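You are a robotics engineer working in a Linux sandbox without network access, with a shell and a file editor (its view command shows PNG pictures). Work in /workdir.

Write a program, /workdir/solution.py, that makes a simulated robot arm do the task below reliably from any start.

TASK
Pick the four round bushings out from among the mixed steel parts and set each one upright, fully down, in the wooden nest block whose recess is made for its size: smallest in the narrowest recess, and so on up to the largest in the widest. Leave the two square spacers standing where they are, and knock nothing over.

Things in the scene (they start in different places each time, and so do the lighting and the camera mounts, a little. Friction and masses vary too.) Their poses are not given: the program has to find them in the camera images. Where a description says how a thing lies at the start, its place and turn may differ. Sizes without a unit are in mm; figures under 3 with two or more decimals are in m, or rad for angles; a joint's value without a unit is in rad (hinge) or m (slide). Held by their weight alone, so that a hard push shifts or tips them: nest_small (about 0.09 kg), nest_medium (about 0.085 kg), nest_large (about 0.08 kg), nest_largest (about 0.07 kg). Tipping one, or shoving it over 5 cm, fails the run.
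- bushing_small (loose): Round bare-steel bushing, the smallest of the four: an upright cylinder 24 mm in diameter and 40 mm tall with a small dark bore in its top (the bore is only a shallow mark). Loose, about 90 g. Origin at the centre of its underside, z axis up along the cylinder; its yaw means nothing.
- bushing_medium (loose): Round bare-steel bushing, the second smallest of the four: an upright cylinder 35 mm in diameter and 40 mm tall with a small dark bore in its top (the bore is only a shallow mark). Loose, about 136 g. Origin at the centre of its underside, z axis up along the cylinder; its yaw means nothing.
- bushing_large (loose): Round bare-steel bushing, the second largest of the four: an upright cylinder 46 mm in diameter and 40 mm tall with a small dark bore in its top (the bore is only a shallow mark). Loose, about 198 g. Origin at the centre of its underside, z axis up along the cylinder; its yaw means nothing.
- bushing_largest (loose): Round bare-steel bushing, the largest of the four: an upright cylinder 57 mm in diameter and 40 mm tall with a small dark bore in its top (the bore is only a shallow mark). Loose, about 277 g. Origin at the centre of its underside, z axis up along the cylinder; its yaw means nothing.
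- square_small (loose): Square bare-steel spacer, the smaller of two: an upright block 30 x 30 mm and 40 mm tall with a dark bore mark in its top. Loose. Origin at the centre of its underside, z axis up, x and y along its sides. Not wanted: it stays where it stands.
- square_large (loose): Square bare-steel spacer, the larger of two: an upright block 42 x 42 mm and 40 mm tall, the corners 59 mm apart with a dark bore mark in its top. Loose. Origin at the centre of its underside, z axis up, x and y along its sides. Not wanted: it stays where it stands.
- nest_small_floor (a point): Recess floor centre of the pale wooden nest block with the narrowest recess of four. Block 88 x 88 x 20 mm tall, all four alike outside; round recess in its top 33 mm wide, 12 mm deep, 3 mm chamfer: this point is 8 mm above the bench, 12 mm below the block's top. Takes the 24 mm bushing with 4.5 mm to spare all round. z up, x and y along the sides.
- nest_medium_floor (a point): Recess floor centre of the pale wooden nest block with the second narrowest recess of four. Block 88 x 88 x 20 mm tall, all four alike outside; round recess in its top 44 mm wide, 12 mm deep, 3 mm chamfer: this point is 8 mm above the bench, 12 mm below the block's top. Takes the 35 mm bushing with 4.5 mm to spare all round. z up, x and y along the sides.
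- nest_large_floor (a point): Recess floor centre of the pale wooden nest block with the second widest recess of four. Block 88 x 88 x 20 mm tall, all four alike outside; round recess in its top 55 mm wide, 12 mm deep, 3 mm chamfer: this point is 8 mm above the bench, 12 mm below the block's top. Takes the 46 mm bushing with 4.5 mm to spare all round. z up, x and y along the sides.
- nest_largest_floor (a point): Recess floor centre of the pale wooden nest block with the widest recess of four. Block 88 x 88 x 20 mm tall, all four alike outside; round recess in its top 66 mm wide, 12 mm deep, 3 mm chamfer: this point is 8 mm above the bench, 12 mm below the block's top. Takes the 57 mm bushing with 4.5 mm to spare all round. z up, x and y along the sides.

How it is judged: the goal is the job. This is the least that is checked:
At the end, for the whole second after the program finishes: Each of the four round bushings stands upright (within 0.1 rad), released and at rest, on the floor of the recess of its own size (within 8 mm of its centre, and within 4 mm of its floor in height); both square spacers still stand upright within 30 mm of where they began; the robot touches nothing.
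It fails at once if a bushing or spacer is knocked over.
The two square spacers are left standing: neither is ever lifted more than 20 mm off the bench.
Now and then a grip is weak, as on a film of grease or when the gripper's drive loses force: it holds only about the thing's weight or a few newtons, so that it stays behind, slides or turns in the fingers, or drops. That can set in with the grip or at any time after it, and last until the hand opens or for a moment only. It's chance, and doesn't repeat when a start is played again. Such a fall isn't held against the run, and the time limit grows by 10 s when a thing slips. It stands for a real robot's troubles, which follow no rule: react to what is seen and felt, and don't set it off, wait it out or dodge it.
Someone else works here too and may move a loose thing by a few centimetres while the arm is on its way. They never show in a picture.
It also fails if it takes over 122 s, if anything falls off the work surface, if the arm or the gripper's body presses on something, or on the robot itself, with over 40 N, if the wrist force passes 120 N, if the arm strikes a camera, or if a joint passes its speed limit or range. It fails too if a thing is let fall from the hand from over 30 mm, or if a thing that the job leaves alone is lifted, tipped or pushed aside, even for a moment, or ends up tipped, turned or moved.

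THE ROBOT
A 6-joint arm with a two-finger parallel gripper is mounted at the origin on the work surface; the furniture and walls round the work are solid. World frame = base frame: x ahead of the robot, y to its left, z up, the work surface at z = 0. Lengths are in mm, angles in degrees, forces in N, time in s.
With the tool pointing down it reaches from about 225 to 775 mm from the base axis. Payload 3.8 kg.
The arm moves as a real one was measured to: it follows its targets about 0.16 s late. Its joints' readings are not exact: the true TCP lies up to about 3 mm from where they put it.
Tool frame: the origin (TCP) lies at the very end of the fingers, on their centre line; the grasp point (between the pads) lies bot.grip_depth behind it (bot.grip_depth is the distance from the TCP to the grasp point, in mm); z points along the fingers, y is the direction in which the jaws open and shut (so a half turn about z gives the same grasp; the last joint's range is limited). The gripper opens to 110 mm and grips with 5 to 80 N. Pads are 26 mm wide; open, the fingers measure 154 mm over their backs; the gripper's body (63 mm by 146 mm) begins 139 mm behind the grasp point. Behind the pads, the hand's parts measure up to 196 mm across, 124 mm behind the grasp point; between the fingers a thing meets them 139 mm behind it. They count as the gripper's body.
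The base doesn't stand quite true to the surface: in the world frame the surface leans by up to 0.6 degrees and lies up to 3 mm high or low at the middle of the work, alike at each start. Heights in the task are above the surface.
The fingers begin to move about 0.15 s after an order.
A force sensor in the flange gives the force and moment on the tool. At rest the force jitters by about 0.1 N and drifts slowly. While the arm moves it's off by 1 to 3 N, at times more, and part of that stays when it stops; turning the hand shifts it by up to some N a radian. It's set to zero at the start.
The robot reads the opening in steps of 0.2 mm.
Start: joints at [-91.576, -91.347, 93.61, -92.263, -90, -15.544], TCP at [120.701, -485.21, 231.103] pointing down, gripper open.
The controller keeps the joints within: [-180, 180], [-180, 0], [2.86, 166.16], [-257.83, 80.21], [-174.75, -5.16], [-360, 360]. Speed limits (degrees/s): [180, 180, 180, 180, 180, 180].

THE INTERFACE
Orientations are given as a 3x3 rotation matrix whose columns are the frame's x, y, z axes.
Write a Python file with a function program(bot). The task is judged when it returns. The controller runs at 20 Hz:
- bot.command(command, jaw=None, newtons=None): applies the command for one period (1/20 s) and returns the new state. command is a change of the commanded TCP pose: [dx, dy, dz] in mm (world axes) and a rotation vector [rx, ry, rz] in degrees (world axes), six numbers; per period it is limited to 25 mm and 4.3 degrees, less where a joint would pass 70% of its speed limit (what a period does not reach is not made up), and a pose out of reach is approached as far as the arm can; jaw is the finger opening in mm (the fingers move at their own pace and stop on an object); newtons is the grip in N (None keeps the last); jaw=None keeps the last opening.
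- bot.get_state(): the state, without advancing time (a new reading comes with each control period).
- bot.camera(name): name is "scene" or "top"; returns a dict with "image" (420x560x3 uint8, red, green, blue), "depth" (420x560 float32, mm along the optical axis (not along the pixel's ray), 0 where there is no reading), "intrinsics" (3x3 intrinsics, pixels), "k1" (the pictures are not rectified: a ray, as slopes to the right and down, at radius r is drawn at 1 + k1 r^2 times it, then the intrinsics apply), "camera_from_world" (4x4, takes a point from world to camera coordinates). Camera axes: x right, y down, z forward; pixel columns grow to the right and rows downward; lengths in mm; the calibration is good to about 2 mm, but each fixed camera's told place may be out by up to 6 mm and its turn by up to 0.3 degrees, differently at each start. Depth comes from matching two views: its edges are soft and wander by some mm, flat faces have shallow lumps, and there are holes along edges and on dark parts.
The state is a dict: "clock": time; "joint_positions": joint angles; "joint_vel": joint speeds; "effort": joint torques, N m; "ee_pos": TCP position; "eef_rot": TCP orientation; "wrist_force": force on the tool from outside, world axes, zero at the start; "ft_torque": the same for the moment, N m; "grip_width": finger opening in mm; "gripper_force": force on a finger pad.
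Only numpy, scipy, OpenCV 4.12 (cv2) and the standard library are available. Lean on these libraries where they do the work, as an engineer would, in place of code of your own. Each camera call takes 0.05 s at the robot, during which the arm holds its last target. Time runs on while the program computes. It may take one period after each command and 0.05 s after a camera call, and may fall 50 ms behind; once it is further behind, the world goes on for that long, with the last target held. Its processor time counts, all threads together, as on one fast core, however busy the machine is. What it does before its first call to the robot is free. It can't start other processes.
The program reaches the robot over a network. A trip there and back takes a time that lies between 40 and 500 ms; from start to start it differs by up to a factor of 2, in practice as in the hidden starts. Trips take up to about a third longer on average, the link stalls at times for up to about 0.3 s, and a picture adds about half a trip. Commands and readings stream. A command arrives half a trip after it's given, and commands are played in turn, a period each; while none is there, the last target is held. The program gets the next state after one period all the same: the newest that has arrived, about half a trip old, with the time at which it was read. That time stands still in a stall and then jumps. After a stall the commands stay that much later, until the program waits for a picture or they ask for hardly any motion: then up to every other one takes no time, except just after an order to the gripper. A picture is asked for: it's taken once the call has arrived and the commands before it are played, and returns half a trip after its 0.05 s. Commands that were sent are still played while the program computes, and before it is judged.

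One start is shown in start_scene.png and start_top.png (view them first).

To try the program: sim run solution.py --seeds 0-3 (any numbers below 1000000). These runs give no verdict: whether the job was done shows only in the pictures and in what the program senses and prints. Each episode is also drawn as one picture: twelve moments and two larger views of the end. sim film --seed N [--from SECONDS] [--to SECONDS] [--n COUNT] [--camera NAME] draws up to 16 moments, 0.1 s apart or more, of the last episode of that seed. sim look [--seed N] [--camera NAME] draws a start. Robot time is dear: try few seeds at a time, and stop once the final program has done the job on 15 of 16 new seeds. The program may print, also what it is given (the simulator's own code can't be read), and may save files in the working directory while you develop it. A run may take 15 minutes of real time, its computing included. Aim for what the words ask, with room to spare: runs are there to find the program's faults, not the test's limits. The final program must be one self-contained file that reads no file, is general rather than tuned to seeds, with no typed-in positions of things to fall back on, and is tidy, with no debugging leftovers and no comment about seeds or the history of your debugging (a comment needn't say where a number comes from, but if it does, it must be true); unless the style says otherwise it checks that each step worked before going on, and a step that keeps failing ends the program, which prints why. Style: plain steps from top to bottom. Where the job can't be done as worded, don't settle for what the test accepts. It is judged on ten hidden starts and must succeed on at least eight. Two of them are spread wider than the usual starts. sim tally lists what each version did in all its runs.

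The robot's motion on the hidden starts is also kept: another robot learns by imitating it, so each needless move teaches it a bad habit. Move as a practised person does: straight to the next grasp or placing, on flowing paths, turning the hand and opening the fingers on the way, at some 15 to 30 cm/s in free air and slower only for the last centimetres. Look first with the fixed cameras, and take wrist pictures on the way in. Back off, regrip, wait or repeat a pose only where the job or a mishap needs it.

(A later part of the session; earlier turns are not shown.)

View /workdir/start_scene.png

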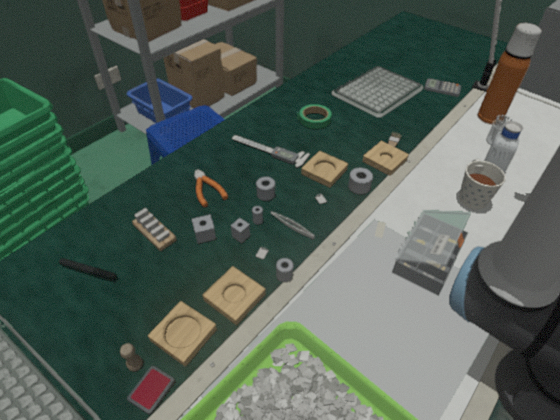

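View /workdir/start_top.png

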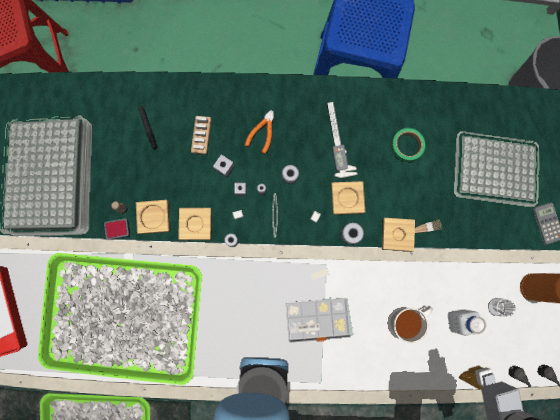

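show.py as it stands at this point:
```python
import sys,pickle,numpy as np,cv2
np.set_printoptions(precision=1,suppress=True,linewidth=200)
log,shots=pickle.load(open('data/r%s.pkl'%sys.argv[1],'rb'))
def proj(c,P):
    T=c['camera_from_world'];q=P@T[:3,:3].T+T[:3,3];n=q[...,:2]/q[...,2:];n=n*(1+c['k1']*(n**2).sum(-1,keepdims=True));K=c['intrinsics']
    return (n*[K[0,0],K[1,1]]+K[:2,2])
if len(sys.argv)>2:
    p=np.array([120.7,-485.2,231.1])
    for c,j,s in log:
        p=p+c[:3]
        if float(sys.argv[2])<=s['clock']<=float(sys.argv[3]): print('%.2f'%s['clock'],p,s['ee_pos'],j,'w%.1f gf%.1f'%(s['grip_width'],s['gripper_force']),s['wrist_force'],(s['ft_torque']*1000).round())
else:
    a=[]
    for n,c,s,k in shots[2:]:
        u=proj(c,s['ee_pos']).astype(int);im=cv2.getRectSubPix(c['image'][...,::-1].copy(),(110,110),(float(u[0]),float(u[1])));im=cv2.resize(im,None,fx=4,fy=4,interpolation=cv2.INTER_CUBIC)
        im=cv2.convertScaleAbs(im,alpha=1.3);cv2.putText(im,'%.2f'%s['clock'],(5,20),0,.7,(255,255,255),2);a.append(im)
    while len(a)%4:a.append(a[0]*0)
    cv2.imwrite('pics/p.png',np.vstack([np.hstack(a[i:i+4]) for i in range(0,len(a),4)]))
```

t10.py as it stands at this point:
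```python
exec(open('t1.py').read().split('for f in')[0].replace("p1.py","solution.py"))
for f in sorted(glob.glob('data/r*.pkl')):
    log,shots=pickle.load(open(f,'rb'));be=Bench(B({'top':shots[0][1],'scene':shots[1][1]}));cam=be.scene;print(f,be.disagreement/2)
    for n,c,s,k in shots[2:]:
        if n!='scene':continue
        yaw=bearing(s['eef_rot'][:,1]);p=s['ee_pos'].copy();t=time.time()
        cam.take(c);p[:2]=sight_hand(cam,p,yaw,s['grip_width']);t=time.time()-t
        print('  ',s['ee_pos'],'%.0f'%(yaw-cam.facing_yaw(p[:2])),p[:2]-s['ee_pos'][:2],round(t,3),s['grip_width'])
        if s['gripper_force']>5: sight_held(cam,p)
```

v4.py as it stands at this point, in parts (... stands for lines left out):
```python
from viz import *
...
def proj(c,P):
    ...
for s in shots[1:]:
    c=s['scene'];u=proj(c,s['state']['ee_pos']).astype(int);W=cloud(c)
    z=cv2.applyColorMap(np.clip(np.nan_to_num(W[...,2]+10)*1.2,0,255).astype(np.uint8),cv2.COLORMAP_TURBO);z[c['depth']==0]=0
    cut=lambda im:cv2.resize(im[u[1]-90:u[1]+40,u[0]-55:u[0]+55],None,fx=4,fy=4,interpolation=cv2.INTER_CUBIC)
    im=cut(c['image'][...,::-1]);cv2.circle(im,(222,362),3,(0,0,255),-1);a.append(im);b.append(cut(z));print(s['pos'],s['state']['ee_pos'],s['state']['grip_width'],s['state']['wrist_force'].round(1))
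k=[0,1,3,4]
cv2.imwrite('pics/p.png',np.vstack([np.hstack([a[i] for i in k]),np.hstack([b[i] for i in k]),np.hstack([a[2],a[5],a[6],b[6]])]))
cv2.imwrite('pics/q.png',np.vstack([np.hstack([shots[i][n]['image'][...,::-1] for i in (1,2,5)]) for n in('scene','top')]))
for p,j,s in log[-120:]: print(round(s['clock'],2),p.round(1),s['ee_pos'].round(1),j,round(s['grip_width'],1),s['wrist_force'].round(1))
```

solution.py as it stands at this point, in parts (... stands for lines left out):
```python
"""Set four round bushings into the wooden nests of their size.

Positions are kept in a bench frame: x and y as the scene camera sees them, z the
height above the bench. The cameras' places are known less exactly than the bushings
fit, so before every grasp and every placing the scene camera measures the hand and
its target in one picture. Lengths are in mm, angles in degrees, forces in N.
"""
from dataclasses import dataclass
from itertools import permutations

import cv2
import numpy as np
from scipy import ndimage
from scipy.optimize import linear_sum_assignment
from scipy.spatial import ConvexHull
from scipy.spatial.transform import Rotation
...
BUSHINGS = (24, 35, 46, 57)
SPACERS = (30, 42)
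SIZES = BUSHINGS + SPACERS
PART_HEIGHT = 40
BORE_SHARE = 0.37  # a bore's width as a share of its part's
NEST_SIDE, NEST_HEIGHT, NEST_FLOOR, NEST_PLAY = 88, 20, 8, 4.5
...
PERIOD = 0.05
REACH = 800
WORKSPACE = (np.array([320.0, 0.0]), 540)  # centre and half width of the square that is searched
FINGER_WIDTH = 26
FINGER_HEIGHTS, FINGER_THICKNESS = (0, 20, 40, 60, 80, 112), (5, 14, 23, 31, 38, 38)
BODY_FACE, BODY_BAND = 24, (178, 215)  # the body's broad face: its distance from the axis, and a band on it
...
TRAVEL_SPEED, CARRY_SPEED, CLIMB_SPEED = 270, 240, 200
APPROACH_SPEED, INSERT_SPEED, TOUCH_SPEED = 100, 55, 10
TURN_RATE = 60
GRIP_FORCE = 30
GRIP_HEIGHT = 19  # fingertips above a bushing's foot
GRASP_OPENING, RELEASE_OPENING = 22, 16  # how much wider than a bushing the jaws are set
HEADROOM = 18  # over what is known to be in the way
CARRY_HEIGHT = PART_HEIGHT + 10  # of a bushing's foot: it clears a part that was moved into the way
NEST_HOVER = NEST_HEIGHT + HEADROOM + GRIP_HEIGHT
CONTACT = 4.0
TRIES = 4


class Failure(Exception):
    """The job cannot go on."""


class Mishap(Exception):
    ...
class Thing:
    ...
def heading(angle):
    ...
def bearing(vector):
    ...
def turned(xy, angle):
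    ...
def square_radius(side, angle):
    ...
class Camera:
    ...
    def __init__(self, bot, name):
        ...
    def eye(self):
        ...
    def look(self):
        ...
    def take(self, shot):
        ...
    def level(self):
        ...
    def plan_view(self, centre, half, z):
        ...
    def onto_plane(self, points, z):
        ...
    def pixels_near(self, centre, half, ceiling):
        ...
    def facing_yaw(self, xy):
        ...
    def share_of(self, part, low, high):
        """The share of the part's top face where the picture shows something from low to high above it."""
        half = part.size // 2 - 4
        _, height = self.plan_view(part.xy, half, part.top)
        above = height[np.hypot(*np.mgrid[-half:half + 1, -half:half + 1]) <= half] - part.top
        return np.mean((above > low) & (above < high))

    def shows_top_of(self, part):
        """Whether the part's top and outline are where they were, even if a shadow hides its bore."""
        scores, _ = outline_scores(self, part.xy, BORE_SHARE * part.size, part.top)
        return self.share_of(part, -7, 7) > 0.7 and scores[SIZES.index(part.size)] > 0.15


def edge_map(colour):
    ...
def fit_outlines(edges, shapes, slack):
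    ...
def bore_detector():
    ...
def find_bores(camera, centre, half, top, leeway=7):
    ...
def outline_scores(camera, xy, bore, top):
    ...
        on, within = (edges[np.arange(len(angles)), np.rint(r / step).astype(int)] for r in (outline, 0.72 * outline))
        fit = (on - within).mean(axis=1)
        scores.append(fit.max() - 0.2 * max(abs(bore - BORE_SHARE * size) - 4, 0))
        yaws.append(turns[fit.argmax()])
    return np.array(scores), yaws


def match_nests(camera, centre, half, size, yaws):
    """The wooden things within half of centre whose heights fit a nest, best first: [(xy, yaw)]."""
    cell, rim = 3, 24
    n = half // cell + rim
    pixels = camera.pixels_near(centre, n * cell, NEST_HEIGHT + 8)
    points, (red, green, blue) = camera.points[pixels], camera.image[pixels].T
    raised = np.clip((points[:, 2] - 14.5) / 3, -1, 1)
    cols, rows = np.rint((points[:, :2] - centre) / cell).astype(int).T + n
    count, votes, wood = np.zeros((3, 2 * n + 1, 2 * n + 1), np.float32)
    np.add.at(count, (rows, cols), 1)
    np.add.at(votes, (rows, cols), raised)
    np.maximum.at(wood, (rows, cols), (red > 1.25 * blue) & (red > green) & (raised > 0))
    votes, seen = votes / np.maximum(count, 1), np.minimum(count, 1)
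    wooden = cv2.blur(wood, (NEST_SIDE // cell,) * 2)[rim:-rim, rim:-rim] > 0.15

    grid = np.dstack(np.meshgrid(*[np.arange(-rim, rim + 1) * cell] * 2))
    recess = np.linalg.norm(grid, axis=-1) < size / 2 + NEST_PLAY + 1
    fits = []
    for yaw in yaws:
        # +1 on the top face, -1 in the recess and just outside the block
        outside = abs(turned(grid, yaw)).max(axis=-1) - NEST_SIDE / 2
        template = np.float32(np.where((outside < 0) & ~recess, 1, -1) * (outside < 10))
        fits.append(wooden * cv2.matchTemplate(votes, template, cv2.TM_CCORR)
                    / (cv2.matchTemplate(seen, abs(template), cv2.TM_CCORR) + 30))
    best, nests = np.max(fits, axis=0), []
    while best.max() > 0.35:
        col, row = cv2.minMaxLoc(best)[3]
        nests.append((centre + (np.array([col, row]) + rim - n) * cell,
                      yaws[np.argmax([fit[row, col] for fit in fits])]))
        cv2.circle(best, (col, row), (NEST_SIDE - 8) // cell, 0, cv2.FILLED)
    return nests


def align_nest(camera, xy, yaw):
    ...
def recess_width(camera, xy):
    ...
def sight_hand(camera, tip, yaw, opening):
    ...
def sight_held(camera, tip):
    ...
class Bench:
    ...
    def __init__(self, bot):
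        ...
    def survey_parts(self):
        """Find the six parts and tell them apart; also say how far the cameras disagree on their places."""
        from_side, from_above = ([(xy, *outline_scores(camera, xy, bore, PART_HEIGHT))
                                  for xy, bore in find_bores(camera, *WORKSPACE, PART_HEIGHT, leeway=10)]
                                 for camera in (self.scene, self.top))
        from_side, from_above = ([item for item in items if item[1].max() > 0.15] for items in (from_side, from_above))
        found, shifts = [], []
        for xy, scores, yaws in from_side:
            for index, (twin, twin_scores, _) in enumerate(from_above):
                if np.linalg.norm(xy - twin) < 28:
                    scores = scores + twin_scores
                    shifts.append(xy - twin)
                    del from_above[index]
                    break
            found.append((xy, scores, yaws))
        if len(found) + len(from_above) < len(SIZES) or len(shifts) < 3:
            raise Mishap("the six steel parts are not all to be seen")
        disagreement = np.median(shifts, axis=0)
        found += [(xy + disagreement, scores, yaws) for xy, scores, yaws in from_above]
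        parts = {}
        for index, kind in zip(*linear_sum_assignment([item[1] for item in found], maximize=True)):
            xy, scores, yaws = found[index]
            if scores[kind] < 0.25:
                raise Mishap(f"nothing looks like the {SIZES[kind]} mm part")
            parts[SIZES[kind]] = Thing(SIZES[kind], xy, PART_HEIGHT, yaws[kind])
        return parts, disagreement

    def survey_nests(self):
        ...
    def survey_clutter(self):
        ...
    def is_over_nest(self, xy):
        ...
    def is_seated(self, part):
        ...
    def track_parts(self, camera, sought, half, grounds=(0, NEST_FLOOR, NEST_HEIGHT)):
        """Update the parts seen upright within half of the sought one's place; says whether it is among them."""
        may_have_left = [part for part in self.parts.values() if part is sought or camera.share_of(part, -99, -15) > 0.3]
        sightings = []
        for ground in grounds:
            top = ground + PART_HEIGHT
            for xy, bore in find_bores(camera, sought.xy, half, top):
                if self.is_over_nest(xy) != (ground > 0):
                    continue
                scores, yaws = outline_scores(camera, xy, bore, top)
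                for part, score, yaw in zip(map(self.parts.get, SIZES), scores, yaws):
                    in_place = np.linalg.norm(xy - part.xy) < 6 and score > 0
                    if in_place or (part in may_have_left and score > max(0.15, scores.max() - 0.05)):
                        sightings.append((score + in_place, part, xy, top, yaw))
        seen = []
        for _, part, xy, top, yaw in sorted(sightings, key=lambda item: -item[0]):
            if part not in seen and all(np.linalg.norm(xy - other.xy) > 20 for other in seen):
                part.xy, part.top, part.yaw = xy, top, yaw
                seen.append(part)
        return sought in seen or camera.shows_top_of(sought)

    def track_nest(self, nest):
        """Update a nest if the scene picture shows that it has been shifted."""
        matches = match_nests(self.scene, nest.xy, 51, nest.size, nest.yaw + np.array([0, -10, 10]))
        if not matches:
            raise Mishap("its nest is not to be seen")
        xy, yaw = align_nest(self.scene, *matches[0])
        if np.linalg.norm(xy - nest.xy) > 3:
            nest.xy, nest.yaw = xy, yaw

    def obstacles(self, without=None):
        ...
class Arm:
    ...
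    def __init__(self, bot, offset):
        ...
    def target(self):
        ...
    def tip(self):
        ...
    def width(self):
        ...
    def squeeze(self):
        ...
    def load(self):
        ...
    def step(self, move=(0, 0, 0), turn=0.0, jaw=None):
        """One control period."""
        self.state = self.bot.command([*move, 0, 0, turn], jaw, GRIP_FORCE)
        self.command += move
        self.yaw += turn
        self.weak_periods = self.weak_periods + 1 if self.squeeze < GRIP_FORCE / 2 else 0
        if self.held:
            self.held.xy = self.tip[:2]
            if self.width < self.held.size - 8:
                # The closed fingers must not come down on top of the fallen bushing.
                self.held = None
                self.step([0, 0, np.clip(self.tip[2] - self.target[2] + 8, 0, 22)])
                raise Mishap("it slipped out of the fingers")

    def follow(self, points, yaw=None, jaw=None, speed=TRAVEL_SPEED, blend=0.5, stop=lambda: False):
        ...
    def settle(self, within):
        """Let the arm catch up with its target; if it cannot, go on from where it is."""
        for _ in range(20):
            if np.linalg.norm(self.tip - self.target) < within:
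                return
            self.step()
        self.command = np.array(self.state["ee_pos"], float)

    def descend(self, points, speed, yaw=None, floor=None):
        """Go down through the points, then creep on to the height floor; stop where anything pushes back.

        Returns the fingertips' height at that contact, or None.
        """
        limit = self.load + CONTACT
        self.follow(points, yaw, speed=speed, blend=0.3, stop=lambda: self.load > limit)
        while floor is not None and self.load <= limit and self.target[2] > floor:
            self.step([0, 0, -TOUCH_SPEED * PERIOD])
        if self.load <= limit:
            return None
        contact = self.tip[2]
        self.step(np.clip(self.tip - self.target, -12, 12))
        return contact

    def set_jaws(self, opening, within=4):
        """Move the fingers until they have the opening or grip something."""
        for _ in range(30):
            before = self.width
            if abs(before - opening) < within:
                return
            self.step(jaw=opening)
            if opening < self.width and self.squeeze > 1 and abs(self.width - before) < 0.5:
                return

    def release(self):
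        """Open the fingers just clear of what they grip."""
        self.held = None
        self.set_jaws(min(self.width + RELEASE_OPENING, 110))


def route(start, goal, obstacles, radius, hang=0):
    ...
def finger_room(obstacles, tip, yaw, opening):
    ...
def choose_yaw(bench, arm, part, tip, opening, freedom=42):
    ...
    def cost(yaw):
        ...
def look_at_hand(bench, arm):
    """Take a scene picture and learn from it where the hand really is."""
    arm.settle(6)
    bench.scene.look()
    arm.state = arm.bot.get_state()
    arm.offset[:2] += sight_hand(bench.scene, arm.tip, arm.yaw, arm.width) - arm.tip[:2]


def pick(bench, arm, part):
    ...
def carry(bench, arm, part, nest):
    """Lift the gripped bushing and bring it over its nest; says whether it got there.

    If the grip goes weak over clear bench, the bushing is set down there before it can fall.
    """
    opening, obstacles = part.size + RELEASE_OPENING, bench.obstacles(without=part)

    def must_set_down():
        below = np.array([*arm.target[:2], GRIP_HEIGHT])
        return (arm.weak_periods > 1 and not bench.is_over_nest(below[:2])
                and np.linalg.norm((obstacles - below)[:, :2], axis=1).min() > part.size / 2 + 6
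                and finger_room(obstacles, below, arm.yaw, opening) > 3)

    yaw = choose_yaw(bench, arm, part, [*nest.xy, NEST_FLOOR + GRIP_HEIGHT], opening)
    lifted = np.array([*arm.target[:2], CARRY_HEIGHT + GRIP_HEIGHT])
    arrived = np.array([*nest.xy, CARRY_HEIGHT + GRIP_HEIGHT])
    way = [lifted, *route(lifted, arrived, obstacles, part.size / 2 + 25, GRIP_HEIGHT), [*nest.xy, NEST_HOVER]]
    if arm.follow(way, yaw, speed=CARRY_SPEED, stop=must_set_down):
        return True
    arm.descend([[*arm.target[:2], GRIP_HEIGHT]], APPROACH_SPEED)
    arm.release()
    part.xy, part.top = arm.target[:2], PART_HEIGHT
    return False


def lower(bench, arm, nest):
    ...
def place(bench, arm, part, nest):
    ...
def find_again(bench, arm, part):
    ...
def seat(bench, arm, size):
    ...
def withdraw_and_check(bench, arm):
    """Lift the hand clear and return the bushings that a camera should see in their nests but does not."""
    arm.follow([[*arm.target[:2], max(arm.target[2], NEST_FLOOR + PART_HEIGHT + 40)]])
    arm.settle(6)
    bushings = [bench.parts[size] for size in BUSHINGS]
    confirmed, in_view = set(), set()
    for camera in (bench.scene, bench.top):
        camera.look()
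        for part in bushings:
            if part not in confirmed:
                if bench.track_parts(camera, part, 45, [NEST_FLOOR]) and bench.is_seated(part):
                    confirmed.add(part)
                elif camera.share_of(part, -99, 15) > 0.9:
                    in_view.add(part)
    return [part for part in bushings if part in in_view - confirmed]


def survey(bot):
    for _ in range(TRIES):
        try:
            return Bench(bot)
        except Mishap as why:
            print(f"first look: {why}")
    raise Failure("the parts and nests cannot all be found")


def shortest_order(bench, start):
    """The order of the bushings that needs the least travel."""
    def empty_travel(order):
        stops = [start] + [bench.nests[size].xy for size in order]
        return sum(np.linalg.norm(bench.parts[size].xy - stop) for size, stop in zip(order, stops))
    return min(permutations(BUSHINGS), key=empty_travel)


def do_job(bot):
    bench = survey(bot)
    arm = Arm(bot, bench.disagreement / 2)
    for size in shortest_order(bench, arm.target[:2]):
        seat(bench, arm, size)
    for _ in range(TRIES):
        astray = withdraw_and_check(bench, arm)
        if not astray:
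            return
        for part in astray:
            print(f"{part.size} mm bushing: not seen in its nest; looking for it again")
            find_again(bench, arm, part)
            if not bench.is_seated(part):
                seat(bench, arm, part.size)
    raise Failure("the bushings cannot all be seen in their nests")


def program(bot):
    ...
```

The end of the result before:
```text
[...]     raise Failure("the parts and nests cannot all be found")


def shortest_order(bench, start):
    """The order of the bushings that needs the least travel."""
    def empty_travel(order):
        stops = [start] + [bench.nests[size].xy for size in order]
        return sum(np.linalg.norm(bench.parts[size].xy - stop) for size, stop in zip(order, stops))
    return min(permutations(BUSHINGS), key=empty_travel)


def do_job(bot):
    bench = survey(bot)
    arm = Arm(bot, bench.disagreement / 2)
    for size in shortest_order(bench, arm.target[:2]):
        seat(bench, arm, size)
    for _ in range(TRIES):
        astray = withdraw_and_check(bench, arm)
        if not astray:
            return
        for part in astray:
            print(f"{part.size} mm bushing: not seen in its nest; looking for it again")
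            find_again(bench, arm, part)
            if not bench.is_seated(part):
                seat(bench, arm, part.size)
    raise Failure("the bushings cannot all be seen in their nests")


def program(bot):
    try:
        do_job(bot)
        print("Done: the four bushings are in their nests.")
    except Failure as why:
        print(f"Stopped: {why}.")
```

```bash
cd /workdir; python3 - <<'E'
s=open('solution.py').read()
def rep(a,b):
    global s
    assert s.count(a)==1,a
    s=s.replace(a,b)
def cut(a,b,new):
    global s
    i=s.index(a);j=s.index(b,i) if b else len(s);s=s[:i]+new+s[j:]
cut("        for _ in range(30):\n            before","    def release(",'''        for _ in range(30):
            width, clock = self.width, self.state["clock"]
            if abs(width - opening) < within:
                return
            self.step(jaw=opening)
            stopped = self.state["clock"] > clock and abs(self.width - width) < 0.5
            if stopped and self.squeeze > 1 and opening < self.width:
                return

''')
rep("yaw=None, floor=None):","yaw=None, floor=None, push=CONTACT):")
rep("limit = self.load + CONTACT","limit = self.load + push")
rep("GRIP_HEIGHT]], APPROACH_SPEED)\n","GRIP_HEIGHT]], INSERT_SPEED, push=2 * CONTACT)\n")
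rep('''        from_side, from_above = ([(xy, *outline_scores(camera, xy, bore, PART_HEIGHT))
                                  for xy, bore in find_bores(camera, *WORKSPACE, PART_HEIGHT, leeway=10)]
                                 for camera in (self.scene, self.top))
        from_side, from_above = ([item for item in items if item[1].max() > 0.15] for items in (from_side, from_above))
''','''        from_side, from_above = find_parts(self.scene), find_parts(self.top)
''')
rep("def match_nests(",'''def find_parts(camera):
    """All that looks like a part standing on the bench: [(xy, score of each size, turn of each size)]."""
    marks = [(xy, *outline_scores(camera, xy, bore, PART_HEIGHT))
             for xy, bore in find_bores(camera, *WORKSPACE, PART_HEIGHT, leeway=10)]
    return [(xy, scores, yaws) for xy, scores, yaws in marks if scores.max() > 0.15]


def match_nests(''')
rep("        may_have_left = [part for part in self.parts.values() if part is sought or camera.share_of(part, -99, -15) > 0.3]","        may_have_left = [part for part in self.parts.values()\n                         if part is sought or camera.share_of(part, -np.inf, -15) > 0.3]")
rep("share_of(part, -99, 15)","share_of(part, -np.inf, 15)")
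rep("CONTACT = 4.0\n","CONTACT = 4.0  # the rise in upward force that counts as touching\n")
rep("NEST_HOVER = NEST_HEIGHT + HEADROOM + GRIP_HEIGHT\n","NEST_HOVER = NEST_HEIGHT + HEADROOM + GRIP_HEIGHT  # of the fingertips, for the look at a nest\n")
rep('''        """One control period."""''','''        """One control period; raises Mishap if the held bushing is lost."""''')
rep("def survey(bot):\n",'def survey(bot):\n    """Look at the bench with both cameras, before the arm moves."""\n')
cut("def do_job(bot):",None,'''def finish(bench, arm):
    """Withdraw, and put right any bushing that is not in its nest after all."""
    for _ in range(TRIES):
        astray = withdraw_and_check(bench, arm)
        if not astray:
            return
        for part in astray:
            print(f"{part.size} mm bushing: not seen in its nest; looking for it again")
            find_again(bench, arm, part)
            if not bench.is_seated(part):
                seat(bench, arm, part.size)
    raise Failure("the bushings cannot all be seen in their nests")


def program(bot):
    try:
        bench = survey(bot)
        arm = Arm(bot, bench.disagreement / 2)
        for size in shortest_order(bench, arm.target[:2]):
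            seat(bench, arm, size)
        finish(bench, arm)
        print("Done: the four bushings are in their nests.")
    except Failure as why:
        print(f"Stopped: {why}.")
''')
open('solution.py','w').write(s)
E
cat > t15.py <<'E'
exec(open('t1.py').read().split('for f in')[0].replace("p1.py","solution.py"))
for f in sorted(glob.glob('data/r*.pkl')):
    log,shots=pickle.load(open(f,'rb'));be=Bench(B({'top':shots[0][1],'scene':shots[1][1]}))
    P=be.top.points[(be.top.height>45)&(be.top.height<190)&(be.top.points[...,0]>215)&(be.top.points[...,0]<440)]
    T=np.array([s['ee_pos'] for _,_,s in log]);t=np.array([s['clock'] for _,_,s in log]);F=np.array([s['wrist_force'][2] for _,_,s in log])
    cl=min((p[2]-P[np.linalg.norm(P[:,:2]-p[:2],axis=1)<65,2].max(initial=0)) for p in T[:70] if p[0]<460)
    k=np.r_[True,np.diff(t)>0];v=np.linalg.norm(np.diff(T[k],axis=0),axis=1)/np.diff(t[k])
    print(f,'clear %.0f'%cl,'t0 %.1f end %.1f slow %.1f vmax %.0f'%(t[0],t[-1],np.diff(t[k])[v<10].sum(),np.percentile(v,98)))
E
python3 t15.py; sim run solution.py --seeds 100-103
```

```text
data/r2216.pkl clear 48 t0 0.6 end 26.2 slow 6.1 vmax 270
data/r2631.pkl clear 52 t0 0.6 end 11.1 slow 2.5 vmax 270
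data/r3124.pkl clear 54 t0 0.5 end 26.3 slow 6.2 vmax 270
data/r4303.pkl clear 50 t0 0.5 end 29.8 slow 7.0 vmax 270
data/r4359.pkl clear 76 t0 0.6 end 32.6 slow 7.6 vmax 270
data/r4802.pkl clear 51 t0 0.7 end 38.8 slow 8.1 vmax 270
data/r5087.pkl clear 48 t0 0.5 end 25.5 slow 5.4 vmax 270
data/r5331.pkl clear 77 t0 0.5 end 26.2 slow 5.8 vmax 270
data/r5341.pkl clear 70 t0 0.5 end 25.7 slow 5.3 vmax 270
data/r5548.pkl clear 54 t0 0.5 end 25.6 slow 5.6 vmax 270
data/r5699.pkl clear 53 t0 0.5 end 25.6 slow 5.6 vmax 270
data/r5754.pkl clear 56 t0 0.7 end 13.6 slow 2.6 vmax 270
data/r5820.pkl clear 81 t0 0.5 end 27.1 slow 5.9 vmax 270
data/r6080.pkl clear 47 t0 0.5 end 35.9 slow 9.0 vmax 270
data/r6429.pkl clear 54 t0 0.6 end 28.2 slow 5.7 vmax 270
data/r6445.pkl clear 55 t0 0.6 end 11.5 slow 2.6 vmax 270
data/r6648.pkl clear 82 t0 0.6 end 37.9 slow 9.9 vmax 270
seed 100: ran (28.58 s, 0.32 s of it while the program computed)
  peaks (forces smoothed over 0.04 s; joint_speed as a share of its limit): {'wrist_N': 19.66, 'joint_speed': 0.23}
  printed:
    Done: the four bushings are in their nests.
seed 101: ran (32.99 s, 0.21 s of it while the program computed)
  peaks (forces smoothed over 0.04 s; joint_speed as a share of its limit): {'wrist_N': 21.74, 'joint_speed': 0.21}
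  printed:
    35 mm bushing: the grip went weak; gripping it afresh
    Done: the four bushings are in their nests.
seed 102: ran (34.18 s, 0.16 s of it while the program computed)
  peaks (forces smoothed over 0.04 s; joint_speed as a share of its limit): {'wrist_N': 27.21, 'joint_speed': 0.33}; upsets: ['bushing_small was moved 26 mm at 2.3 s']
  printed:
    24 mm bushing: the grip went weak; gripping it afresh
    Done: the four bushings are in their nests.
seed 103: ran (28.33 s, 0.23 s of it while the program computed)
  peaks (forces smoothed over 0.04 s; joint_speed as a share of its limit): {'wrist_N': 19.64, 'joint_speed': 0.21}; upsets: ['bushing_small was moved 18 mm at 5.3 s']
  printed:
    Done: the four bushings are in their nests.
seed 100 drawn, picture: /workdir/pics/film_37_100.png
seed 101 drawn, picture: /workdir/pics/film_37_101.png
seed 102 drawn, picture: /workdir/pics/film_37_102.png
seed 103 drawn, picture: /workdir/pics/film_37_103.png
4 run
```

```bash
cd /workdir; sim run solution.py --seeds 104-109 | grep -v drawn
```

```text
seed 104: ran (33.64 s, 0.31 s of it while the program computed)
  peaks (forces smoothed over 0.04 s; joint_speed as a share of its limit): {'wrist_N': 28.49, 'joint_speed': 0.22}
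  printed:
    24 mm bushing: the grip went weak; gripping it afresh
    24 mm bushing: not seen in its nest; looking for it again
    Done: the four bushings are in their nests.
seed 105: ran (35.24 s, 0.2 s of it while the program computed)
  peaks (forces smoothed over 0.04 s; joint_speed as a share of its limit): {'wrist_N': 19.05, 'joint_speed': 0.23}; upsets: ['bushing_small was moved 29 mm at 2.6 s']
  printed:
    24 mm bushing: it is no longer where it was; looking for it again
    24 mm bushing: not seen in its nest; looking for it again
    24 mm bushing: not seen in its nest; looking for it again
    Done: the four bushings are in their nests.
seed 106: ran (30.59 s, 0.26 s of it while the program computed)
  peaks (forces smoothed over 0.04 s; joint_speed as a share of its limit): {'wrist_N': 17.88, 'joint_speed': 0.25}
  printed:
    Done: the four bushings are in their nests.
seed 107: ran (29.61 s, 0.28 s of it while the program computed)
  peaks (forces smoothed over 0.04 s; joint_speed as a share of its limit): {'wrist_N': 21.52, 'joint_speed': 0.18}
  printed:
    Done: the four bushings are in their nests.
seed 108: ran (30.52 s, 0.17 s of it while the program computed)
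  peaks (forces smoothed over 0.04 s; joint_speed as a share of its limit): {'wrist_N': 16.35, 'joint_speed': 0.21}; upsets: ['bushing_small was moved 27 mm at 5.1 s']
  printed:
    24 mm bushing: it is no longer where it was; looking for it again
    Done: the four bushings are in their nests.
seed 109: ran (29.69 s, 0.19 s of it while the program computed)
  peaks (forces smoothed over 0.04 s; joint_speed as a share of its limit): {'wrist_N': 19.21, 'joint_speed': 0.23}
  printed:
    Done: the four bushings are in their nests.
6 run
```

```bash
cd /workdir; cat solution.py logger.py > dev.py; sim run dev.py --seeds 104-105 | grep -v drawn
```

```text
seed 104: ran (30.26 s, 0.33 s of it while the program computed)
  peaks (forces smoothed over 0.04 s; joint_speed as a share of its limit): {'wrist_N': 27.0, 'joint_speed': 0.22}
  printed:
    24 mm bushing: not seen in its nest; looking for it again
    Done: the four bushings are in their nests.
    LOG 5974 weak ['23.27']
seed 105: ran (36.34 s, 0.43 s of it while the program computed)
  peaks (forces smoothed over 0.04 s; joint_speed as a share of its limit): {'wrist_N': 16.71, 'joint_speed': 0.23}; upsets: ['bushing_small was moved 29 mm at 2.7 s']
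  printed:
    46 mm bushing: the grip went weak; gripping it afresh
    24 mm bushing: it is no longer where it was; looking for it again
    Done: the four bushings are in their nests.
    LOG 8695 weak ['16.44']
2 run
```

```bash
cd /workdir; cat > t16.py <<'E'
exec(open('t1.py').read().split('for f in')[0].replace("p1.py","solution.py"))
ims=[]
for f in ['data/r5974.pkl','data/r8695.pkl']:
    log,shots=pickle.load(open(f,'rb'));be=Bench(B({'top':shots[0][1],'scene':shots[1][1]}));row=[]
    ne=be.nests[24];part=Thing(24,ne.xy.copy(),48)
    for n,c,s,k in shots[-5:]:
        cam=getattr(be,n);cam.take(c);bs=find_bores(cam,ne.xy,45,48);b2=find_bores(cam,ne.xy,45,48,15)
        print(f,n,s['clock'],s['ee_pos'],ne.xy,[(x-ne.xy,round(w,1),outline_scores(cam,x,w,48)[0][0]) for x,w in bs],len(b2),cam.share_of(part,-7,7),cam.share_of(part,-99,15),outline_scores(cam,ne.xy,9,48)[0][0])
        col,h=cam.plan_view(ne.xy,45,48);row.append(cv2.resize(np.vstack([np.uint8(col[...,::-1]),cv2.applyColorMap(np.uint8(np.clip(np.nan_to_num(h)*3,0,255)),cv2.COLORMAP_TURBO)]),None,fx=3,fy=3))
    ims.append(np.hstack(row))
cv2.imwrite('pics/q.png',np.vstack(ims))
E
python3 t16.py; python3 show.py 8695
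```

View /workdir/pics/q.png

View /workdir/pics/p.png

```text
data/r5974.pkl top 25.925 [566.75 310.6   87.93] [516.   188.67] [] 0 0.0 0.0 0.0018454293
data/r5974.pkl scene 26.125 [566.73 310.6   87.99] [516.   188.67] [(array([-0.4 ,  0.31]), 8.3, np.float32(-0.047447182))] 1 0.9289340101522843 1.0 -0.054985076
data/r5974.pkl scene 28.0917 [307.81 167.56 219.91] [516.   188.67] [(array([0.93, 0.02]), 8.0, np.float32(0.1692153))] 1 0.9390862944162437 1.0 0.081096664
data/r5974.pkl scene 28.7667 [307.41 167.36 219.99] [516.   188.67] [(array([0.93, 0.08]), 8.5, np.float32(0.16817224))] 1 1.0 1.0 0.08115335
data/r5974.pkl top 28.925 [307.41 167.36 219.99] [516.   188.67] [(array([ 0.82, -1.13]), 9.0, np.float32(0.2490843))] 1 0.700507614213198 1.0 0.03471397
data/r8695.pkl scene 27.2667 [351.7   -5.63 219.61] [ 610.   -379.67] [] 0 0.0 0.4467005076142132 -0.053795286
data/r8695.pkl scene 28.9917 [533.23  13.62  58.31] [ 610.   -379.67] [] 0 0.0 0.0 -0.0063350257
data/r8695.pkl scene 32.5833 [ 611.65 -380.62   57.3 ] [ 610.   -379.67] [] 0 0.3248730964467005 0.8934010152284264 -0.02778961
data/r8695.pkl scene 34.875 [ 609.8  -382.72   87.42] [ 610.   -379.67] [(array([ 1.23, -1.84]), 8.3, np.float32(0.08613189))] 1 0.8527918781725888 0.8629441624365483 0.13314563
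data/r8695.pkl top 35.0167 [ 609.76 -382.68   87.91] [ 610.   -379.67] [] 0 0.0 0.0 -0.034577303
```

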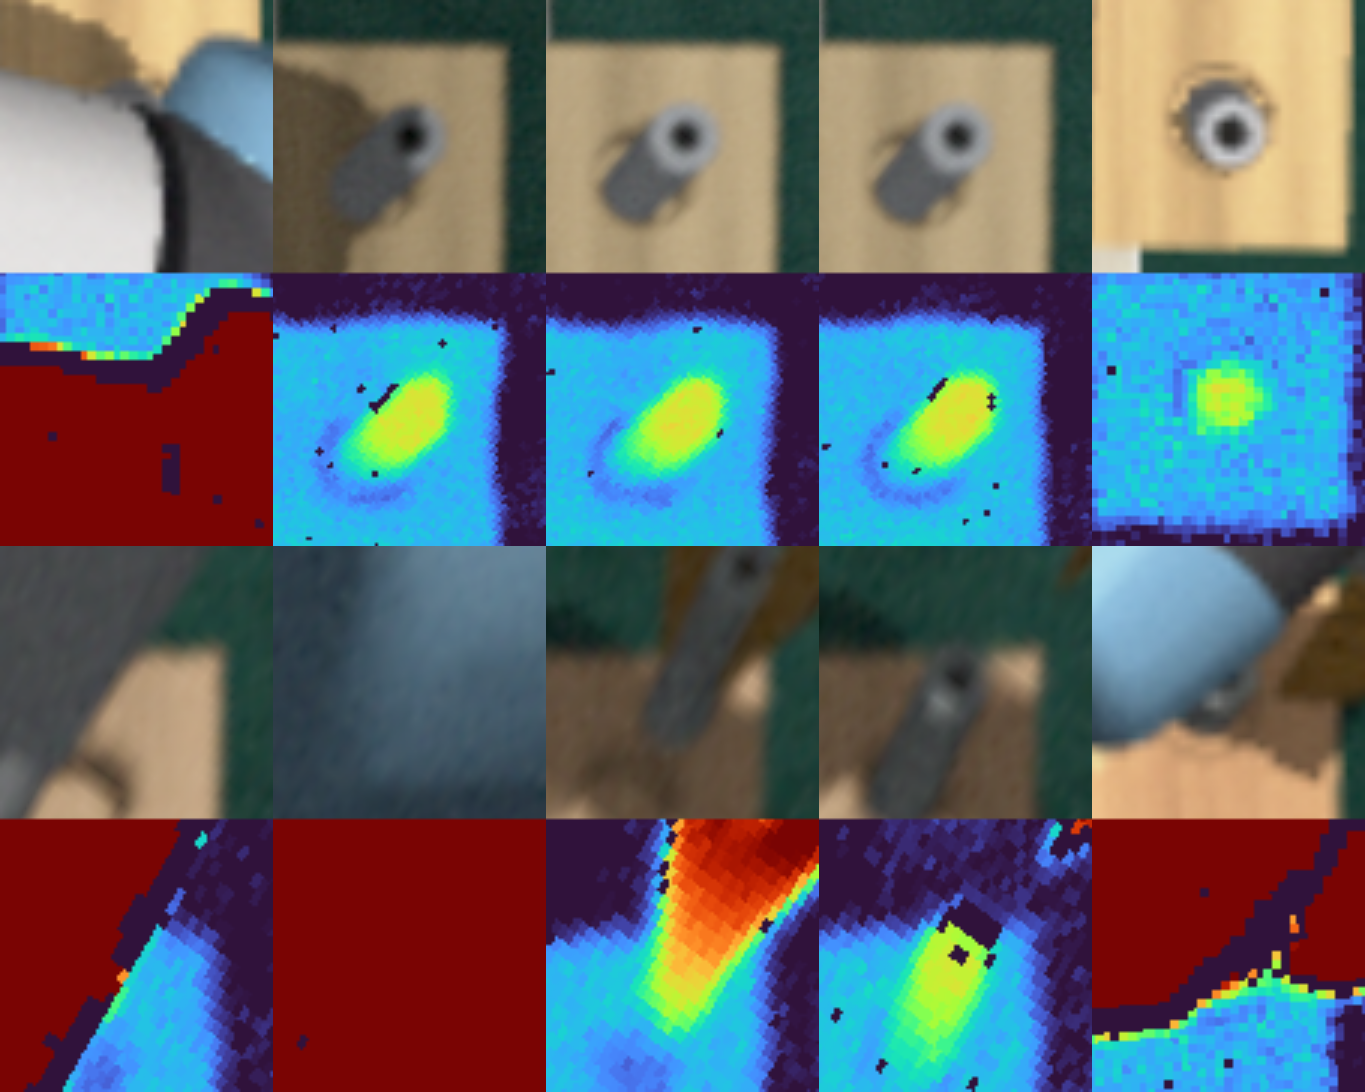

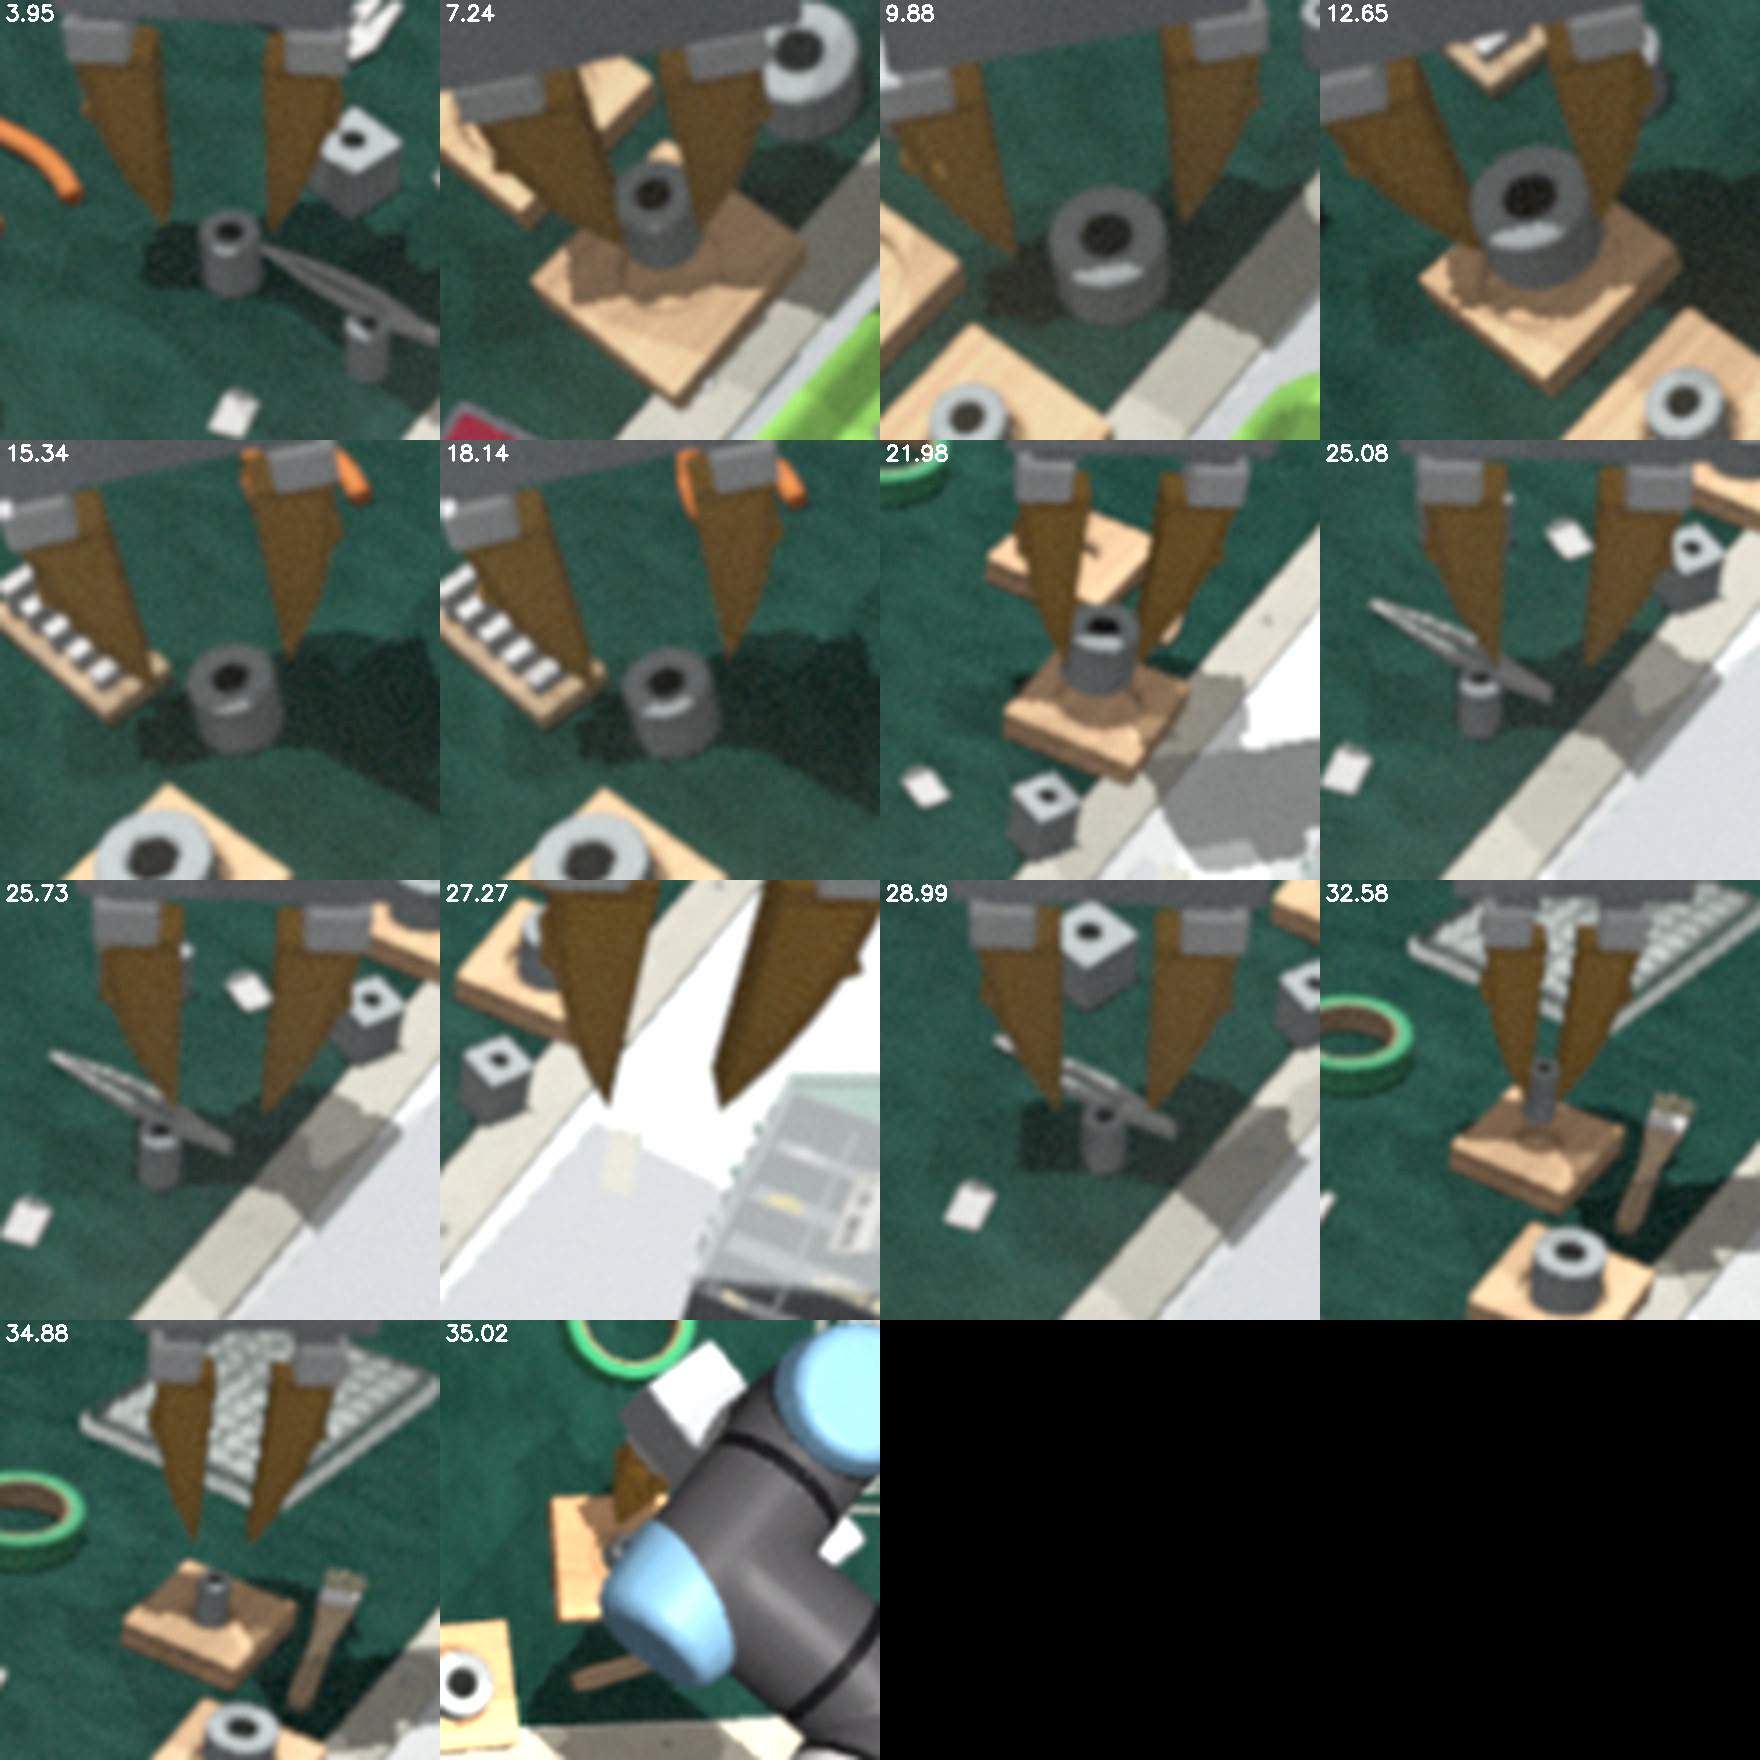

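```bash
cd /workdir; cat > t17.py <<'E'
exec(open('t1.py').read().split('for f in')[0].replace("p1.py","solution.py"))
log,shots=pickle.load(open('data/r8695.pkl','rb'));be=Bench(B({'top':shots[0][1],'scene':shots[1][1]}));p=be.parts[24];print(p.xy)
for n,c,s,k in shots[2:]:
    if n!='scene' or s['clock']>30: continue
    cam=be.scene;cam.take(c)
    print(s['clock'],round(cam.share_of(p,-99,-15),2),[(x.round(),round(w,1),outline_scores(cam,x,w,40)[0][:2],round(cam.share_of(Thing(24,x,40),-7,7),2)) for x,w in find_bores(cam,p.xy,60,40)])
print('false bores: outline score, share')
for f in sorted(glob.glob('data/r*.pkl')):
    log,shots=pickle.load(open(f,'rb'));be=Bench(B({'top':shots[0][1],'scene':shots[1][1]}))
    for n,c,s,k in shots[2:]:
        if n!='scene': continue
        cam=be.scene;cam.take(c)
        for x,w in find_bores(cam,np.array([590,0]),200,40):
            if be.is_over_nest(x) or min(np.linalg.norm(x-q.xy) for q in be.parts.values())<4: continue
            sc=outline_scores(cam,x,w,40)[0];q=min(be.parts.values(),key=lambda q:np.linalg.norm(x-q.xy))
            if w<11.5: print(f[5:10],round(s['clock'],1),x.round(),round(w,1),SIZES[sc.argmax()],round(float(sc[0]),2),round(cam.share_of(Thing(24,x,40),-7,7),2),'near',q.size,round(np.linalg.norm(x-q.xy)))
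E
python3 t17.py
```

```text
[510.3   -5.75]
3.95 1.0 [(array([532.,  13.]), 7.6, array([ 0.1 , -0.39], dtype=float32), np.float64(0.99))]
7.2417 1.0 []
9.8833 1.0 [(array([533.,  13.]), 9.2, array([ 0.48, -0.35], dtype=float32), np.float64(0.82))]
12.65 1.0 [(array([533.,  13.]), 9.1, array([ 0.51, -0.36], dtype=float32), np.float64(0.99))]
15.3417 1.0 [(array([532.,  14.]), 8.8, array([ 0.22, -0.2 ], dtype=float32), np.float64(0.88))]
18.1417 1.0 [(array([532.,  14.]), 8.7, array([ 0.2 , -0.21], dtype=float32), np.float64(0.98))]
21.9833 1.0 [(array([533.,  13.]), 8.6, array([ 0.45, -0.39], dtype=float32), np.float64(0.98))]
25.0833 1.0 [(array([533.,  12.]), 8.0, array([ 0.14, -0.33], dtype=float32), np.float64(0.89))]
25.725 1.0 [(array([533.,  13.]), 8.9, array([ 0.12, -0.15], dtype=float32), np.float64(1.0))]
27.2667 0.97 [(array([533.,  13.]), 9.4, array([ 0.49, -0.36], dtype=float32), np.float64(0.98))]
28.9917 0.72 [(array([532.,  14.]), 10.3, array([ 0.14, -0.1 ], dtype=float32), np.float64(0.99))]
false bores: outline score, share
r4359 9.1 [593. -94.] 9.2 24 0.39 0.85 near 24 16
r4359 9.9 [594. -97.] 8.2 24 0.18 0.63 near 24 19
r5331 3.7 [641. -46.] 9.1 24 0.48 0.84 near 24 16
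r5699 8.5 [645.  16.] 8.4 24 0.5 0.95 near 24 22
r5699 11.4 [645.  16.] 7.8 24 0.52 0.86 near 24 22
r5699 14.1 [644.  17.] 8.5 24 0.32 0.92 near 24 23
r5974 18.1 [555.   2.] 9.2 24 0.08 0.03 near 42 57
r6445 3.7 [556.  -1.] 8.1 24 0.22 0.93 near 24 31
r6445 6.7 [559.  -1.] 8.0 24 0.09 0.94 near 24 33
r6445 7.4 [558.  -1.] 9.2 24 0.09 0.93 near 24 33
r6648 23.7 [ 663. -179.] 5.3 24 -0.05 0.0 near 46 100
r8695 4.0 [532.  13.] 7.7 24 0.1 0.99 near 24 29
r8695 9.9 [533.  13.] 9.3 24 0.48 0.82 near 24 29
r8695 12.7 [533.  13.] 9.1 24 0.51 0.99 near 24 29
r8695 15.3 [532.  14.] 8.6 24 0.22 0.87 near 24 30
r8695 18.1 [532.  14.] 9.0 24 0.19 0.99 near 24 30
r8695 22.0 [533.  13.] 8.4 24 0.45 0.98 near 24 29
r8695 25.1 [533.  12.] 8.1 24 0.15 0.9 near 24 29
r8695 25.7 [533.  13.] 9.0 24 0.1 1.0 near 24 29
r8695 27.3 [533.  13.] 9.5 24 0.5 0.98 near 24 29
r8695 29.0 [532.  13.] 10.4 24 0.14 0.99 near 24 29
```

```bash
cd /workdir; cp solution.py old/v_before_track.py; python3 - <<'E'
s=open('solution.py').read()
def rep(a,b):
    global s
    assert s.count(a)==1,a
    s=s.replace(a,b)
def cut(a,b,new):
    global s
    i=s.index(a);j=s.index(b,i) if b else len(s);s=s[:i]+new+s[j:]
rep("import dataclass\n","import dataclass, replace\n")
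rep('''    def shows_top_of(''','''    def shows_gone(self, part):
        """Whether the picture shows empty space where the part's top was."""
        return self.share_of(part, -np.inf, -15) > 0.3

    def shows_top_of(''')
cut("        may_have_left = [","        sightings = []","        may_have_left = [part for part in self.parts.values() if part is sought or camera.shows_gone(part)]\n")
cut("                    in_place = np","        seen = []",'''                    support = score + 0.2 * camera.share_of(replace(part, xy=xy, top=top), -7, 7)
                    in_place = np.linalg.norm(xy - part.xy) < 6 and support > 0.05
                    if in_place or (part in may_have_left and support > 0.22 and score > scores.max() - 0.05):
                        sightings.append((support + in_place, part, xy, top, yaw))
''')
rep('''    def track_nest(self''','''    def track_moved(self, held):
        """Follow the parts on the bench which the scene picture shows to have been moved."""
        for part in self.parts.values():
            if part is not held and part.top == PART_HEIGHT and self.scene.shows_gone(part):
                self.track_parts(self.scene, part, 70, [0])

    def track_nest(self''')
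rep('''and learn from it where the hand really is."""''','''and learn from it where the hand really is, and what has been moved."""''')
rep('''arm.yaw, arm.width) - arm.tip[:2]
''','''arm.yaw, arm.width) - arm.tip[:2]
    bench.track_moved(arm.held)
''')
rep('''                if bench.track_parts(camera, part, 45, [NEST_FLOOR]) and bench.is_seated(part):
''','''                bench.track_parts(camera, part, 45, [NEST_FLOOR])
                if bench.is_seated(part) and camera.share_of(part, -7, 7) > 0.5:
''')
open('solution.py','w').write(s)
E
cat > t18.py <<'E'
exec(open('t1.py').read().split('for f in')[0].replace("p1.py","solution.py"))
# replay the recorded looks through the tracking
for f in sorted(glob.glob('data/r*.pkl')):
    log,shots=pickle.load(open(f,'rb'));be=Bench(B({'top':shots[0][1],'scene':shots[1][1]}));out=[];tm=0
    for i,(n,c,s,k) in enumerate(shots[2:]):
        cam=getattr(be,n);cam.take(c);old={z:p.xy.copy() for z,p in be.parts.items()};p=s['ee_pos']
        if i>=len(shots)-4 and p[2]>80:
            r=[]
            for z in BUSHINGS:
                q=be.parts[z];be.track_parts(cam,q,45,[8]);r.append('Y' if be.is_seated(q) and cam.share_of(q,-7,7)>.5 else 'N' if cam.share_of(q,-np.inf,15)>.9 else '-')
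            out.append(n[0]+''.join(r));continue
        if n!='scene':continue
        held=be.parts[min(BUSHINGS,key=lambda z:abs(z-3-s['grip_width']))] if s['gripper_force']>5 else None
        t=time.time();be.track_moved(held)
        if held: held.xy=be.nests[held.size].xy.copy();held.top=48;old[held.size]=held.xy
        elif p[2]<62:
            q=be.parts[min(BUSHINGS,key=lambda z:abs(z+22-s['grip_width']))]
            if not be.track_parts(cam,q,100,[0]): out.append('MISS%d@%.0f'%(q.size,s['clock']))
        tm=max(tm,time.time()-t)
        out+=['%d:%.0fmm@%.0f'%(z,np.linalg.norm(q.xy-old[z]),s['clock']) for z,q in be.parts.items() if np.linalg.norm(q.xy-old[z])>3.5]
    print(f,round(tm,3),out)
E
python3 t18.py
```

```text
data/r2216.pkl 0.03 ['s-Y-Y', 'tY-YY']
data/r2631.pkl 0.015 ['sNNNN', 'tNNNN']
data/r3124.pkl 0.025 ['sYYYY', 't-YY-']
data/r4303.pkl 0.031 ['46:8mm@24', 'sYYYY', 'tYY-Y']
data/r4359.pkl 0.021 ['24:15mm@9', 's--YY', 'tYY-Y']
data/r4802.pkl 0.025 ['24:20mm@4', 'sYYYY', 't-YYY']
data/r5087.pkl 0.029 ['sYYYY', 'tYYYY']
data/r5331.pkl 0.036 ['24:16mm@4', 'sYYYY', 'tYYY-']
data/r5341.pkl 0.038 ['24:25mm@4', 'sYYYY', 'tYYY-']
data/r5548.pkl 0.015 ['sYYYY', 'tYY-Y']
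data/r5699.pkl 0.026 ['24:22mm@9', 'sYYYY', 'tYYY-']
data/r5754.pkl 0.018 ['sN-NN', 'tNYNN']
data/r5820.pkl 0.022 ['sYYYY', 'tYYYY']
data/r5974.pkl 0.022 ['sYY-Y', 'tYYYY']
data/r6080.pkl 0.017 ['sYYYN', 'tYY-N']
data/r6429.pkl 0.028 ['24:19mm@10', 'sYYYY', 't-YYY']
data/r6445.pkl 0.03 ['24:31mm@4', 'MISS24@10', 'sNNNN', 'tNNNN']
data/r6648.pkl 0.031 ['MISS57@8', 'sYYYN', 'tY-Y-']
data/r8695.pkl 0.026 ['24:29mm@4', 'sYYYY', 't-YYY']
```

```bash
cd /workdir; sim run solution.py --seeds 200-207 | grep -v drawn
```

```text
seed 200: ran (29.71 s, 0.14 s of it while the program computed)
  peaks (forces smoothed over 0.04 s; joint_speed as a share of its limit): {'wrist_N': 18.32, 'joint_speed': 0.2}
  printed:
    Done: the four bushings are in their nests.
seed 201: ran (33.03 s, 0.17 s of it while the program computed)
  peaks (forces smoothed over 0.04 s; joint_speed as a share of its limit): {'wrist_N': 18.75, 'joint_speed': 0.21}
  printed:
    24 mm bushing: the grip went weak; gripping it afresh
    Done: the four bushings are in their nests.
seed 202: ran (29.85 s, 0.38 s of it while the program computed)
  peaks (forces smoothed over 0.04 s; joint_speed as a share of its limit): {'wrist_N': 16.15, 'joint_speed': 0.21}
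  printed:
    Done: the four bushings are in their nests.
seed 203: ran (30.39 s, 0.33 s of it while the program computed)
  peaks (forces smoothed over 0.04 s; joint_speed as a share of its limit): {'wrist_N': 18.16, 'joint_speed': 0.31}; upsets: ['bushing_small was moved 23 mm at 3.3 s']
  printed:
    Done: the four bushings are in their nests.
seed 204: ran (32.11 s, 0.23 s of it while the program computed)
  peaks (forces smoothed over 0.04 s; joint_speed as a share of its limit): {'wrist_N': 20.01, 'joint_speed': 0.27}
  printed:
    57 mm bushing: the grip went weak; gripping it afresh
    Done: the four bushings are in their nests.
seed 205: ran (30.84 s, 0.15 s of it while the program computed)
  peaks (forces smoothed over 0.04 s; joint_speed as a share of its limit): {'wrist_N': 19.05, 'joint_speed': 0.24}; upsets: ['bushing_small was moved 21 mm at 3.2 s']
  printed:
    Done: the four bushings are in their nests.
seed 206: ran (32.75 s, 0.26 s of it while the program computed)
  peaks (forces smoothed over 0.04 s; joint_speed as a share of its limit): {'wrist_N': 18.35, 'joint_speed': 0.2}; upsets: ['bushing_small was moved 22 mm at 8.6 s']
  printed:
    24 mm bushing: it stops 12 mm above the floor of its recess; lifting it for another try
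    24 mm bushing: it stops 13 mm above the floor of its recess; lifting it for another try
    Done: the four bushings are in their nests.
seed 207: ran (30.22 s, 0.45 s of it while the program computed)
  peaks (forces smoothed over 0.04 s; joint_speed as a share of its limit): {'wrist_N': 21.73, 'joint_speed': 0.23}; upsets: ['bushing_small was moved 16 mm at 2.6 s']
  printed:
    Done: the four bushings are in their nests.
8 run
```

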